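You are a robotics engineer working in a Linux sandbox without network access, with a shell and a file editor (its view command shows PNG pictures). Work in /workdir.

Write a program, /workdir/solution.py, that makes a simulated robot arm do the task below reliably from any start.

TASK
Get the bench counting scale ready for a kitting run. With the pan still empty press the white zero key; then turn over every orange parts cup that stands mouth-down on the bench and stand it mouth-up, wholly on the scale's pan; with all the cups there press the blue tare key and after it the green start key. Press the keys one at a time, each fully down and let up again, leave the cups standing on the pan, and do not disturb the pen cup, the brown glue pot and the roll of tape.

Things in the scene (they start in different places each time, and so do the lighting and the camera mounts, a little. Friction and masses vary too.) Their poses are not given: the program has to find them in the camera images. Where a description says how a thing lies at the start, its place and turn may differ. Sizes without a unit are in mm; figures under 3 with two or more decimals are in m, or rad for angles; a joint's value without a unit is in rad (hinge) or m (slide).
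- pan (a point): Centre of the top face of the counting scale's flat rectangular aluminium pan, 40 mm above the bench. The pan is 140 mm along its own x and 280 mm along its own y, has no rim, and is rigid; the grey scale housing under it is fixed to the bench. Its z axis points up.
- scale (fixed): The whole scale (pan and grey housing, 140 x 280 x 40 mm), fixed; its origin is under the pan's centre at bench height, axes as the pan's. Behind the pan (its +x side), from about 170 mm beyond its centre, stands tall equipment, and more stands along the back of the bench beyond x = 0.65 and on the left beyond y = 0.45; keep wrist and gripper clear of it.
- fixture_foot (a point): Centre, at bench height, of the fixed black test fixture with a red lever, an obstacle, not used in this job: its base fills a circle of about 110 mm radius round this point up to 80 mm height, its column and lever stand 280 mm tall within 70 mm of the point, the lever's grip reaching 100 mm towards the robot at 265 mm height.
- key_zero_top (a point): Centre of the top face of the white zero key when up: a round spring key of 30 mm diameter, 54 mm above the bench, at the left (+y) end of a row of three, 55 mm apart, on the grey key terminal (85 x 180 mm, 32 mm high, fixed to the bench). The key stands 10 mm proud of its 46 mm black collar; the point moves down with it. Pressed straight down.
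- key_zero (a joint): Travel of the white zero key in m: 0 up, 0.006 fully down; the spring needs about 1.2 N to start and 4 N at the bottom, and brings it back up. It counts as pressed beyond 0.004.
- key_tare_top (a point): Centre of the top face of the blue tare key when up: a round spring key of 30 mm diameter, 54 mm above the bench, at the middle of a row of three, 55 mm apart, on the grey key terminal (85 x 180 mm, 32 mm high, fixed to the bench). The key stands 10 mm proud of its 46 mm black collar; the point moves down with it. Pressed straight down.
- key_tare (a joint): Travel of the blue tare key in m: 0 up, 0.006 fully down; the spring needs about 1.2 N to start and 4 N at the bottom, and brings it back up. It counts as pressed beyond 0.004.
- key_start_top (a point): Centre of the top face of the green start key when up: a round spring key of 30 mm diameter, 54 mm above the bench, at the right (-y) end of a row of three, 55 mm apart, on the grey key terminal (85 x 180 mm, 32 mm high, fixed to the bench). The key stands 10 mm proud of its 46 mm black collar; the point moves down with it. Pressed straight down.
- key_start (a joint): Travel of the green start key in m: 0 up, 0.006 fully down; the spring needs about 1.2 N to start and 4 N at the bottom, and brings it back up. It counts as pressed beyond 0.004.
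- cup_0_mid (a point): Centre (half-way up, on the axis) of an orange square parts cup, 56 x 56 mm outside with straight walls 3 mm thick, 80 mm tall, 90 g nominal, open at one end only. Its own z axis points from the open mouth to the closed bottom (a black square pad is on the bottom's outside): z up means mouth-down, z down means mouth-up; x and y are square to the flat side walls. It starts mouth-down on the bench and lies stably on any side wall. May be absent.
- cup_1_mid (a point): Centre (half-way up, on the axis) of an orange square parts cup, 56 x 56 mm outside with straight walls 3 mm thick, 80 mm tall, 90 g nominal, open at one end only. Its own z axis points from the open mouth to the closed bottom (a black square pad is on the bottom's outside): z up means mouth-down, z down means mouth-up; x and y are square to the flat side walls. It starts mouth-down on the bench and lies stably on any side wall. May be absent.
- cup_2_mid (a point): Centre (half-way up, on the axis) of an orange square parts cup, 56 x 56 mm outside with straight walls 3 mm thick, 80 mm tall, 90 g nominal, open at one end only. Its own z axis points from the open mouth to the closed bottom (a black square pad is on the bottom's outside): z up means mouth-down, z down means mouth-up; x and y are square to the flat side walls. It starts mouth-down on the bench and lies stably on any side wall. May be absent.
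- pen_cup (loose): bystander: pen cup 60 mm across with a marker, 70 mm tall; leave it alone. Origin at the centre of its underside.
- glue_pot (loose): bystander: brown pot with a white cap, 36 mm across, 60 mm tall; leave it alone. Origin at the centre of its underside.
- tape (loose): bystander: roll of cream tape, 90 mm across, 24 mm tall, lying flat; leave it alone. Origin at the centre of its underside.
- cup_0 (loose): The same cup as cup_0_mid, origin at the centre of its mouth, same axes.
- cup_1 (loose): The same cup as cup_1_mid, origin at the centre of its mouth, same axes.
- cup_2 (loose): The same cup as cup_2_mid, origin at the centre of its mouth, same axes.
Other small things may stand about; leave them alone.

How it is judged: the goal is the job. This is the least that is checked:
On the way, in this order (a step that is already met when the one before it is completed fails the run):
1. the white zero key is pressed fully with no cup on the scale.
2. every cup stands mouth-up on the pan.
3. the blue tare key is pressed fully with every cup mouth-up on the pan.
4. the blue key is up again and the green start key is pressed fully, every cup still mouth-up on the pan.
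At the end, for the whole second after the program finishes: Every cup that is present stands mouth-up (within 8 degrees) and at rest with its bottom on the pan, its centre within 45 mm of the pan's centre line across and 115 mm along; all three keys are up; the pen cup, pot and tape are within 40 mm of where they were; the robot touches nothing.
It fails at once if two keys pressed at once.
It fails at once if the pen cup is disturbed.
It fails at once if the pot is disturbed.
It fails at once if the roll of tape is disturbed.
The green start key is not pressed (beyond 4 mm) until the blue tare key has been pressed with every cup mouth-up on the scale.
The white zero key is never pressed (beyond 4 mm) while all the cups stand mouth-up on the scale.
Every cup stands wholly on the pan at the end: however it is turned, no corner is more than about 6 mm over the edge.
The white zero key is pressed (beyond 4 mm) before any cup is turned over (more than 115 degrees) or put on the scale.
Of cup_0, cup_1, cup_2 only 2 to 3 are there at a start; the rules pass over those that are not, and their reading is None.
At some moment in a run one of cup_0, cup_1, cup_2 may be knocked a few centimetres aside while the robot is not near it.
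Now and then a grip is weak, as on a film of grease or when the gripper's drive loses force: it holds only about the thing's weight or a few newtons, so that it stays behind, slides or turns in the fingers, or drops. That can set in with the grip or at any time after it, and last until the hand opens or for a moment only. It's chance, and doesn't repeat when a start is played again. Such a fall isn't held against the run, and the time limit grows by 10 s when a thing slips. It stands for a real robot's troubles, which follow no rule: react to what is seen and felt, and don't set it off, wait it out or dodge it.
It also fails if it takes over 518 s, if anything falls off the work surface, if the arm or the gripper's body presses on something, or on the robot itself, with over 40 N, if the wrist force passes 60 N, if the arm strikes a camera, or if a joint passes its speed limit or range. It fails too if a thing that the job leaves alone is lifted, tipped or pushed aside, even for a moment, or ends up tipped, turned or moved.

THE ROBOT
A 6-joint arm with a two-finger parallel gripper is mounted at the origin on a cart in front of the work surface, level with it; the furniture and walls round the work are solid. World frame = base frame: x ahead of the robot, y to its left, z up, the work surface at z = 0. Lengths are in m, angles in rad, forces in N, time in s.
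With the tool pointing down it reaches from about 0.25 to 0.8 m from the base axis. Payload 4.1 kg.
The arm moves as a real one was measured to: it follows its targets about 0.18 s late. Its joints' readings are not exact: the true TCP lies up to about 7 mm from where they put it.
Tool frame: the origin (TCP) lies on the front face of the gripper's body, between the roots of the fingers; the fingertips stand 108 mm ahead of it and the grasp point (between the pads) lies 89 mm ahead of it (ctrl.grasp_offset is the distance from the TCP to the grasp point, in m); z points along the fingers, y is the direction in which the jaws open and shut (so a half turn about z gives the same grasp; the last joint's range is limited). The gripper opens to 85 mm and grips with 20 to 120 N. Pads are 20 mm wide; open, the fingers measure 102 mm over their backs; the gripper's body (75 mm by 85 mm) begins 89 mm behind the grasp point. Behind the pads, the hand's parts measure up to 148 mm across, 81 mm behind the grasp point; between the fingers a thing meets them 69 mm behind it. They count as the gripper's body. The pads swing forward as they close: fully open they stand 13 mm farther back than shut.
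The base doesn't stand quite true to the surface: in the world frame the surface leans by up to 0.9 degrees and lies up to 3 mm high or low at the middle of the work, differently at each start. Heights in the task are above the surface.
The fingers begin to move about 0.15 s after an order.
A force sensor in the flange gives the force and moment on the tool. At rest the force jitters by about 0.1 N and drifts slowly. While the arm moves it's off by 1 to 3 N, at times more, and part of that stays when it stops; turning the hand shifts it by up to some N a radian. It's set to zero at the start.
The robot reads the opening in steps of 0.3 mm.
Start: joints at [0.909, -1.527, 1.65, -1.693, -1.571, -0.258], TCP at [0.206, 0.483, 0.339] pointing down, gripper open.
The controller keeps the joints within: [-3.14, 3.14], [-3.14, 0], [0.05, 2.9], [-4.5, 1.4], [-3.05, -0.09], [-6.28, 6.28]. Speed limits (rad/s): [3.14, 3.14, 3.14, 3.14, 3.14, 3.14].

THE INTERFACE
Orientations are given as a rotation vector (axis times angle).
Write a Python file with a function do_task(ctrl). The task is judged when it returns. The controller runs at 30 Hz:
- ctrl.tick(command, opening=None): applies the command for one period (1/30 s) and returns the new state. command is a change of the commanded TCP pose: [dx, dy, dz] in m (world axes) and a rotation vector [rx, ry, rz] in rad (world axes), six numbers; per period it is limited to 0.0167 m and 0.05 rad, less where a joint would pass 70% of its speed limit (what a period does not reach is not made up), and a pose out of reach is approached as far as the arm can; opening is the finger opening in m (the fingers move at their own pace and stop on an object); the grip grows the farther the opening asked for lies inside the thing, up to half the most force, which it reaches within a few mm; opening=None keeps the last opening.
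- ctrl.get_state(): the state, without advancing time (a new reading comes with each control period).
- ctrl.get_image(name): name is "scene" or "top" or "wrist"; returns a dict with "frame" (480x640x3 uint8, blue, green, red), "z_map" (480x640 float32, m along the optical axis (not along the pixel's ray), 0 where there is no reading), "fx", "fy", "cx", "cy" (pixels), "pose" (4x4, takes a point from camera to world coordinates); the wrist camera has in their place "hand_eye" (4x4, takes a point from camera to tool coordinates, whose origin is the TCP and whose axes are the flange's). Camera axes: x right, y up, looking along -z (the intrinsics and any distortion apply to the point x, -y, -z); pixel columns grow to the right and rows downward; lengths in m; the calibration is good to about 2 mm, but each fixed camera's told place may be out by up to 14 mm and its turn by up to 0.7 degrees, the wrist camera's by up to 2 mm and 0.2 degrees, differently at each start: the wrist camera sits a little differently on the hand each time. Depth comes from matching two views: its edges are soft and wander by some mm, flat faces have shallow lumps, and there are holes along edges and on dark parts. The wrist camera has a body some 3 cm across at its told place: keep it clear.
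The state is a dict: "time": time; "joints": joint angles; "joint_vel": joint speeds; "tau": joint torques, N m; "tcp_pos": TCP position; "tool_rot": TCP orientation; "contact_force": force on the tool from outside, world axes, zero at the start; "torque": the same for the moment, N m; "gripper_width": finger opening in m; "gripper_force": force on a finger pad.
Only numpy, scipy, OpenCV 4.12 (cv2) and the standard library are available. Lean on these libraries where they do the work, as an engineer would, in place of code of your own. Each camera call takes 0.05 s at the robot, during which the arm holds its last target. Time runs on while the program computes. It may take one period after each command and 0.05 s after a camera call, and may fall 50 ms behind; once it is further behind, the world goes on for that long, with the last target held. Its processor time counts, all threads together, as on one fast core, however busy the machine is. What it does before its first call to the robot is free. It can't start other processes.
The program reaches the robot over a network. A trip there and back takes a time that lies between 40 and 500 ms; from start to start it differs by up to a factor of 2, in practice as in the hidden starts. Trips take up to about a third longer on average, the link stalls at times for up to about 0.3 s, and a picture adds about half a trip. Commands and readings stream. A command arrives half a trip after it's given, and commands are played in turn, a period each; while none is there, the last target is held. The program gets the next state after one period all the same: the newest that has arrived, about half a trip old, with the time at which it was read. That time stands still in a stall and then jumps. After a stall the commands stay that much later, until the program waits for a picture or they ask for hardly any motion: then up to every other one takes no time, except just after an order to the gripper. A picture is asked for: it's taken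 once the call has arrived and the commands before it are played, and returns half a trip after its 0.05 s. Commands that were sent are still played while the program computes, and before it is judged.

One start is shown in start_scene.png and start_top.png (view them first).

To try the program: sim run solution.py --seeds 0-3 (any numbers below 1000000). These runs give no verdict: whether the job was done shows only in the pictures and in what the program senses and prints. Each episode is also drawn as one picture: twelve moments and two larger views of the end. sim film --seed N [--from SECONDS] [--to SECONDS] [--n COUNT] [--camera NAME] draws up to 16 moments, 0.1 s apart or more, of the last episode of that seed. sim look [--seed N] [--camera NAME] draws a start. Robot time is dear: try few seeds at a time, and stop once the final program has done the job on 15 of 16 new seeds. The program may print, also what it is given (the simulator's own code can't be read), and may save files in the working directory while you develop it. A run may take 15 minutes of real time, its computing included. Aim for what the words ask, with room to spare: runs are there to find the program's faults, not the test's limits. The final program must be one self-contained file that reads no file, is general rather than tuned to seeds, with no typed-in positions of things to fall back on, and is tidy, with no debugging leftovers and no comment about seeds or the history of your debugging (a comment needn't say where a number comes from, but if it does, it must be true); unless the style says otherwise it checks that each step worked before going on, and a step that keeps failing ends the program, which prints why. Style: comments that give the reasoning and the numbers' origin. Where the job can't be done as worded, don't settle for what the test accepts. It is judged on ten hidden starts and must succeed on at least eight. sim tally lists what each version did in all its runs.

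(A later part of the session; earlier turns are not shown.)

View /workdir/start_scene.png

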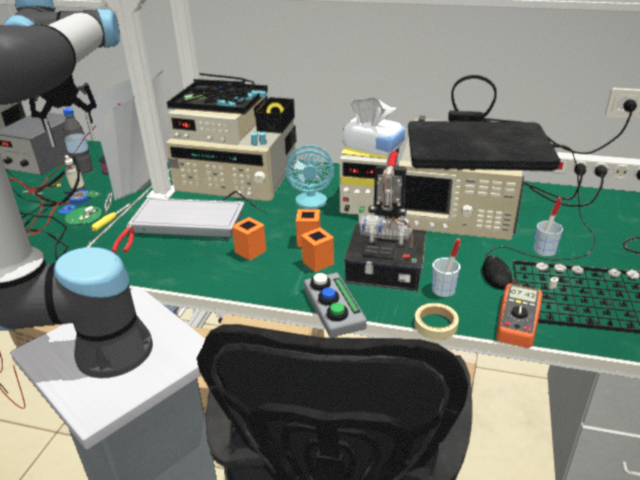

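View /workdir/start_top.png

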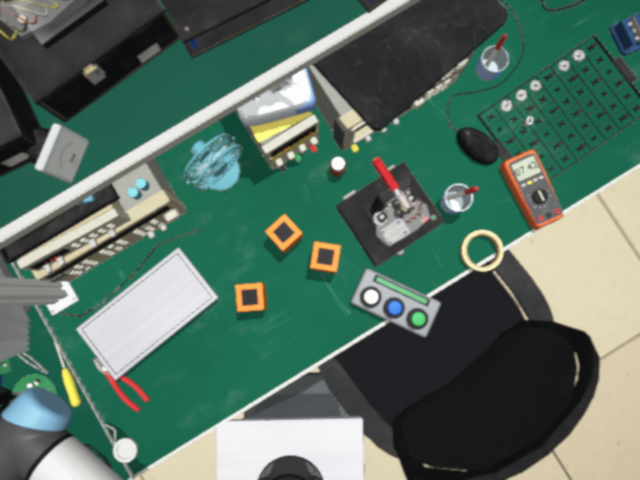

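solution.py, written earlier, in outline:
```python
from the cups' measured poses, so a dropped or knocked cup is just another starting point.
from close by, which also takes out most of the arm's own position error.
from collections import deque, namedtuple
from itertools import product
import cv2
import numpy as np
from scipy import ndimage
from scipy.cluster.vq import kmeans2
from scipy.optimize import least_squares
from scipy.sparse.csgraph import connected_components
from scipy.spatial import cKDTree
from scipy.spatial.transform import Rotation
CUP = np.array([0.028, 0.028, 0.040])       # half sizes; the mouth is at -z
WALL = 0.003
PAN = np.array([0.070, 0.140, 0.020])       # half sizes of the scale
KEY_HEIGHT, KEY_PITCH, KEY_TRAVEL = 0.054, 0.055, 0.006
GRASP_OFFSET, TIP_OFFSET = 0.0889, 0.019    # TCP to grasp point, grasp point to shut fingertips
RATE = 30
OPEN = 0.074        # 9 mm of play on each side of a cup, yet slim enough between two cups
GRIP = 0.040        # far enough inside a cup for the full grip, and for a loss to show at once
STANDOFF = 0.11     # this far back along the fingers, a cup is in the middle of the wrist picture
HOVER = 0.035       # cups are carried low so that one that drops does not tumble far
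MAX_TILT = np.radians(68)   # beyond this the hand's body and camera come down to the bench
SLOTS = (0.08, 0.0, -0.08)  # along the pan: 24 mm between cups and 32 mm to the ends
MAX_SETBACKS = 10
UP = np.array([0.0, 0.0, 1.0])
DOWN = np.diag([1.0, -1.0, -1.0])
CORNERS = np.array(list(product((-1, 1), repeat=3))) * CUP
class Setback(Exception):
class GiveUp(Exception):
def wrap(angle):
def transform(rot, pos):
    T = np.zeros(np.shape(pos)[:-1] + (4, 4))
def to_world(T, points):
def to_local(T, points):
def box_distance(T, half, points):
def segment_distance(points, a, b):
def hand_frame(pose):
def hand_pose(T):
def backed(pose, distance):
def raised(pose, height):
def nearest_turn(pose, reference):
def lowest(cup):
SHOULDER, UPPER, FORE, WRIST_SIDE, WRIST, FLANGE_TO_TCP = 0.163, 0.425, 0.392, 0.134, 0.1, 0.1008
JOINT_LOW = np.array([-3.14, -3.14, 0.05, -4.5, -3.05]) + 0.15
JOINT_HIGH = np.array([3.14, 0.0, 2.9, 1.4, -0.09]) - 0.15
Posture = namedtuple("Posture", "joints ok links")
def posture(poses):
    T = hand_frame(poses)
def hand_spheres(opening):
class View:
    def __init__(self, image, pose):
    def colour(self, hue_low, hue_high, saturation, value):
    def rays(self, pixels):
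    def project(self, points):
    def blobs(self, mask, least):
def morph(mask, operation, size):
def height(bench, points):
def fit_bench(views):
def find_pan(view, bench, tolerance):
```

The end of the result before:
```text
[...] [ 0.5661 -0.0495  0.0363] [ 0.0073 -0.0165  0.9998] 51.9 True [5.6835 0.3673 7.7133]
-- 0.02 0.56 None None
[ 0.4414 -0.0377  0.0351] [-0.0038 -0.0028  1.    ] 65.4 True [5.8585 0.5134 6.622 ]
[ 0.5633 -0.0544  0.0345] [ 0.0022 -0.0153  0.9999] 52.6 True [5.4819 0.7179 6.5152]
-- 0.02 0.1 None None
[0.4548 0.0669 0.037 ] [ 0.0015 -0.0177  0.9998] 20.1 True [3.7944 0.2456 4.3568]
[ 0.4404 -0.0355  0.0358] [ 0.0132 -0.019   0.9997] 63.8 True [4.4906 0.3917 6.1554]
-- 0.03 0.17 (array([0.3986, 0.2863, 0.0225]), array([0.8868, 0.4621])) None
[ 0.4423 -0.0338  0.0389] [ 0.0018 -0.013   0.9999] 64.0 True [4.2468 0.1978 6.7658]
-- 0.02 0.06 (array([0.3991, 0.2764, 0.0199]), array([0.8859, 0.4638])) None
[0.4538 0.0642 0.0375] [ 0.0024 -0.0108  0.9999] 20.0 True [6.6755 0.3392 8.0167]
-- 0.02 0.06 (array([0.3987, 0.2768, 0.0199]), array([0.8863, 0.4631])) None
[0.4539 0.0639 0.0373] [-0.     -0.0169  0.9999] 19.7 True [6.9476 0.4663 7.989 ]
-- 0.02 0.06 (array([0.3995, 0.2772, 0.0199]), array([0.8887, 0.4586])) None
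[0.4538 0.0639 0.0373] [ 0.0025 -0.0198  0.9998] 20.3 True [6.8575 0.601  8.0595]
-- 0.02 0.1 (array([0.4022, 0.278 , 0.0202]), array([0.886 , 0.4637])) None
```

```bash
cd /workdir; cat > t3.py <<'E'
import pickle,time,cv2,numpy as np
import solution
from solution import *
np.set_printoptions(precision=4,suppress=True,linewidth=150)
f,p,l=pickle.load(open('d/ex1.pkl','rb'))
orig=solution.refine_cup
def rc(v,c,pts,e):
    r=orig(v,c,pts,e);print(len(pts),len(e),c[:3,3],c[:3,2],'->',r[:3,3],r[:3,2],np.array(compare(v,r))*1e3);return r
solution.refine_cup=rc
for im in (p[4],p[6],p[5]):
    s=im['s'];T=transform(Rotation.from_rotvec(s['tool_rot']).as_matrix(),s['tcp_pos'])
    v=View(im,T@im['hand_eye']);b=fit_bench([v]);print('--',b);c=find_cups(v,b)
    h=height(b,v.points);print(np.histogram(h[v.solid&v.orange],np.arange(.072,.084,.001))[0],np.histogram(h[v.solid&v.grey],np.arange(.034,.044,.001))[0])
E
OMP_NUM_THREADS=1 python3 t3.py
```

```text
-- [-0.0038  0.0104 -0.0006]
250 150 [ 0.4393 -0.0333  0.0376] [0. 0. 1.] -> [ 0.4414 -0.0377  0.0351] [-0.0038 -0.0027  1.    ] [5.8586 0.5134 6.6222]
250 150 [ 0.4414 -0.0377  0.0351] [-0.0038 -0.0027  1.    ] -> [ 0.4414 -0.0377  0.0351] [-0.0038 -0.0028  1.    ] [5.8585 0.5134 6.622 ]
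250 150 [ 0.5617 -0.052   0.039 ] [0. 0. 1.] -> [ 0.5633 -0.0544  0.0345] [ 0.0023 -0.0153  0.9999] [5.4819 0.7179 6.5152]
250 150 [ 0.5633 -0.0544  0.0345] [ 0.0023 -0.0153  0.9999] -> [ 0.5633 -0.0544  0.0345] [ 0.0022 -0.0153  0.9999] [5.4819 0.7179 6.5152]
250 150 [ 0.5531 -0.0626  0.0294] [0.6293 0.7771 0.    ] -> [ 0.5564 -0.0624  0.0258] [0.6175 0.7865 0.0107] [2.5207 2.0534 7.0334]
250 150 [ 0.5564 -0.0624  0.0258] [0.6175 0.7865 0.0107] -> [ 0.556  -0.0634  0.0244] [0.6099 0.7909 0.0503] [2.6395 2.0922 7.0672]
250 150 [ 0.5617 -0.052   0.039 ] [ 0.  0. -1.] -> [ 0.5633 -0.0544  0.0359] [ 0.0005  0.0361 -0.9993] [3.934  2.2713 6.5421]
250 150 [ 0.5633 -0.0544  0.0359] [ 0.0005  0.0361 -0.9993] -> [ 0.5633 -0.0544  0.0359] [ 0.0008  0.0367 -0.9993] [3.9342 2.2605 6.5424]
250 150 [0.4581 0.0549 0.0333] [-0.3584  0.9336  0.    ] -> [0.4586 0.0537 0.0311] [-0.334   0.9401  0.0686] [0.8832 1.4578 6.0545]
250 141 [0.4586 0.0537 0.0311] [-0.334   0.9401  0.0686] -> [0.4588 0.0535 0.0292] [-0.3393  0.9394  0.0483] [0.9631 1.2172 6.0011]
250 150 [0.4581 0.0549 0.0333] [ 0.3584 -0.9336  0.    ] -> [0.4499 0.0714 0.0295] [ 0.166  -0.9187 -0.3583] [0.4794 3.5663 6.7935]
250 115 [0.4499 0.0714 0.0295] [ 0.166  -0.9187 -0.3583] -> [0.4514 0.072  0.029 ] [ 0.2523 -0.8854 -0.3903] [0.53   3.3529 6.6302]
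250 150 [0.4581 0.0549 0.0509] [-0.3584  0.9336  0.    ] -> [0.459  0.0529 0.048 ] [-0.3371  0.9414  0.0116] [2.6429 3.0798 6.0104]
250 150 [0.459  0.0529 0.048 ] [-0.3371  0.9414  0.0116] -> [0.459  0.0529 0.0479] [-0.3377  0.9411  0.014 ] [2.6098 3.0891 5.9865]
136 140 [ 0.7396 -0.1432  0.0186] [-0.7431  0.6691  0.    ] -> [ 0.7396 -0.1495  0.0183] [-0.708   0.6996  0.0964] [0.5392 4.0343 5.7096]
136 140 [ 0.7396 -0.1495  0.0183] [-0.708   0.6996  0.0964] -> [ 0.7396 -0.1496  0.0183] [-0.7071  0.7005  0.0968] [0.5381 4.0263 5.6888]
136 140 [ 0.7396 -0.1432  0.0276] [-0.7431  0.6691  0.    ] -> [ 0.7398 -0.1495  0.0197] [-0.7093  0.6979  0.0991] [0.5081 4.2377 5.695 ]
136 140 [ 0.7398 -0.1495  0.0197] [-0.7093  0.6979  0.0991] -> [ 0.7398 -0.1495  0.0196] [-0.7089  0.6982  0.0994] [0.5079 4.2648 5.6927]
136 140 [ 0.7307 -0.1351  0.0396] [0. 0. 1.] -> [ 0.7321 -0.142   0.0324] [ 0.0713 -0.0652  0.9953] [1.3164 4.6529 6.4346]
136 140 [ 0.7321 -0.142   0.0324] [ 0.0713 -0.0652  0.9953] -> [ 0.7321 -0.142   0.0323] [ 0.0717 -0.0652  0.9953] [1.3161 4.6858 6.4671]
[ 124  127  174  200  721 2127 1609  305    7    0    0    0] [ 142  172  400 1146 1253  451  151  144  182]
-- [-0.006   0.0142  0.0041]
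250 150 [0.4524 0.0771 0.0324] [ 0.3584 -0.9336  0.    ] -> [0.4519 0.0792 0.0313] [ 0.3484 -0.9372  0.0141] [1.9011 1.1684 6.1589]
250 150 [0.4519 0.0792 0.0313] [ 0.3484 -0.9372  0.0141] -> [0.4518 0.0794 0.0301] [ 0.3468 -0.9379 -0.0024] [1.8634 1.1061 6.1582]
250 150 [0.4524 0.0771 0.0433] [ 0.3584 -0.9336  0.    ] -> [0.4518 0.0792 0.052 ] [ 0.3501 -0.9366 -0.0166] [3.1393 2.6811 6.0641]
250 150 [0.4518 0.0792 0.052 ] [ 0.3501 -0.9366 -0.0166] -> [0.452  0.0793 0.0522] [ 0.3443 -0.9387 -0.0177] [3.1197 2.6881 6.0629]
250 150 [0.4524 0.0771 0.0543] [ 0.3584 -0.9336  0.    ] -> [0.4519 0.0793 0.0522] [ 0.3456 -0.9382 -0.0171] [3.1067 2.695  6.0663]
250 150 [0.4519 0.0793 0.0522] [ 0.3456 -0.9382 -0.0171] -> [0.4521 0.0793 0.0522] [ 0.3421 -0.9395 -0.0174] [3.0892 2.7055 6.0407]
250 150 [ 0.4446 -0.0357  0.0412] [0. 0. 1.] -> [ 0.4423 -0.0338  0.0389] [ 0.0018 -0.013   0.9999] [4.2467 0.1978 6.7526]
250 150 [ 0.4423 -0.0338  0.0389] [ 0.0018 -0.013   0.9999] -> [ 0.4423 -0.0338  0.0389] [ 0.0018 -0.013   0.9999] [4.2468 0.1978 6.7658]
[ 230  245  228  253 1103 4874 3581  386    4    0    0    0] [ 261  375 1463 4636 3851  819  202  128  142]
-- [-0.0056  0.0132  0.0008]
250 150 [0.4545 0.066  0.0396] [0. 0. 1.] -> [0.4548 0.0669 0.037 ] [ 0.0015 -0.0177  0.9998] [3.7944 0.2456 4.3568]
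250 150 [0.4548 0.0669 0.037 ] [ 0.0015 -0.0177  0.9998] -> [0.4548 0.0669 0.037 ] [ 0.0015 -0.0177  0.9998] [3.7944 0.2456 4.3568]
250 150 [ 0.4417 -0.034   0.0389] [0. 0. 1.] -> [ 0.4404 -0.0355  0.0358] [ 0.0132 -0.0189  0.9997] [4.4778 0.4338 6.171 ]
250 150 [ 0.4404 -0.0355  0.0358] [ 0.0132 -0.0189  0.9997] -> [ 0.4404 -0.0355  0.0358] [ 0.0132 -0.019   0.9997] [4.4906 0.3917 6.1554]
[   2   10   19   90  841 3194 2680  424   11    0    0    0] [ 176  211 1568 7112 5920  874   99   96   83]
```

```bash
cd /workdir; cat >> t3.py <<'E'
solution.refine_cup=orig
og=solution.cup_guesses
def cg(pts,ax):
    g=list(og(pts,ax));print('part',len(pts),pts.min(0),pts.max(0))
    for x in g[::2]:
        if abs(x[2,2])>.9:print('   ',x[:3,3],np.array(compare(v,x))*1e3,height(b,lowest(x)))
    return g
solution.cup_guesses=cg
im=p[6];s=im['s'];T=transform(Rotation.from_rotvec(s['tool_rot']).as_matrix(),s['tcp_pos'])
v=View(im,T@im['hand_eye']);b=fit_bench([v]);print('--',b);c=find_cups(v,b)
E
OMP_NUM_THREADS=1 python3 t3.py | tail -22
```

```text
250 150 [0.4524 0.0771 0.0324] [ 0.3584 -0.9336  0.    ] -> [0.4519 0.0792 0.0313] [ 0.3484 -0.9372  0.0141] [1.9011 1.1684 6.1589]
250 150 [0.4519 0.0792 0.0313] [ 0.3484 -0.9372  0.0141] -> [0.4518 0.0794 0.0301] [ 0.3468 -0.9379 -0.0024] [1.8634 1.1061 6.1582]
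250 150 [0.4524 0.0771 0.0433] [ 0.3584 -0.9336  0.    ] -> [0.4518 0.0792 0.052 ] [ 0.3501 -0.9366 -0.0166] [3.1393 2.6811 6.0641]
250 150 [0.4518 0.0792 0.052 ] [ 0.3501 -0.9366 -0.0166] -> [0.452  0.0793 0.0522] [ 0.3443 -0.9387 -0.0177] [3.1197 2.6881 6.0629]
250 150 [0.4524 0.0771 0.0543] [ 0.3584 -0.9336  0.    ] -> [0.4519 0.0793 0.0522] [ 0.3456 -0.9382 -0.0171] [3.1067 2.695  6.0663]
250 150 [0.4519 0.0793 0.0522] [ 0.3456 -0.9382 -0.0171] -> [0.4521 0.0793 0.0522] [ 0.3421 -0.9395 -0.0174] [3.0892 2.7055 6.0407]
250 150 [ 0.4446 -0.0357  0.0412] [0. 0. 1.] -> [ 0.4423 -0.0338  0.0389] [ 0.0018 -0.013   0.9999] [4.2467 0.1978 6.7526]
250 150 [ 0.4423 -0.0338  0.0389] [ 0.0018 -0.013   0.9999] -> [ 0.4423 -0.0338  0.0389] [ 0.0018 -0.013   0.9999] [4.2468 0.1978 6.7658]
[ 230  245  228  253 1103 4874 3581  386    4    0    0    0] [ 261  375 1463 4636 3851  819  202  128  142]
-- [-0.0056  0.0132  0.0008]
250 150 [0.4545 0.066  0.0396] [0. 0. 1.] -> [0.4548 0.0669 0.037 ] [ 0.0015 -0.0177  0.9998] [3.7944 0.2456 4.3568]
250 150 [0.4548 0.0669 0.037 ] [ 0.0015 -0.0177  0.9998] -> [0.4548 0.0669 0.037 ] [ 0.0015 -0.0177  0.9998] [3.7944 0.2456 4.3568]
250 150 [ 0.4417 -0.034   0.0389] [0. 0. 1.] -> [ 0.4404 -0.0355  0.0358] [ 0.0132 -0.0189  0.9997] [4.4778 0.4338 6.171 ]
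250 150 [ 0.4404 -0.0355  0.0358] [ 0.0132 -0.0189  0.9997] -> [ 0.4404 -0.0355  0.0358] [ 0.0132 -0.019   0.9997] [4.4906 0.3917 6.1554]
[   2   10   19   90  841 3194 2680  424   11    0    0    0] [ 176  211 1568 7112 5920  874   99   96   83]
-- [-0.006   0.0142  0.0041]
part 400 [0.4272 0.0329 0.0036] [0.49   0.0963 0.082 ]
    [0.4574 0.0639 0.0433] [2.7499 3.0936 6.1013] 0.0014999905608492035
part 400 [ 0.4105 -0.0676  0.0286] [ 0.4785 -0.0034  0.0809]
    [ 0.4446 -0.0357  0.0755] [0.6327 5.2168 6.9988] 0.03462548273588571
    [ 0.4446 -0.0357  0.0584] [0.6485 4.5139 6.9006] 0.01747333221025037
    [ 0.4446 -0.0357  0.0412] [3.9588 0.586  6.8108] 0.0003211816846150316
```

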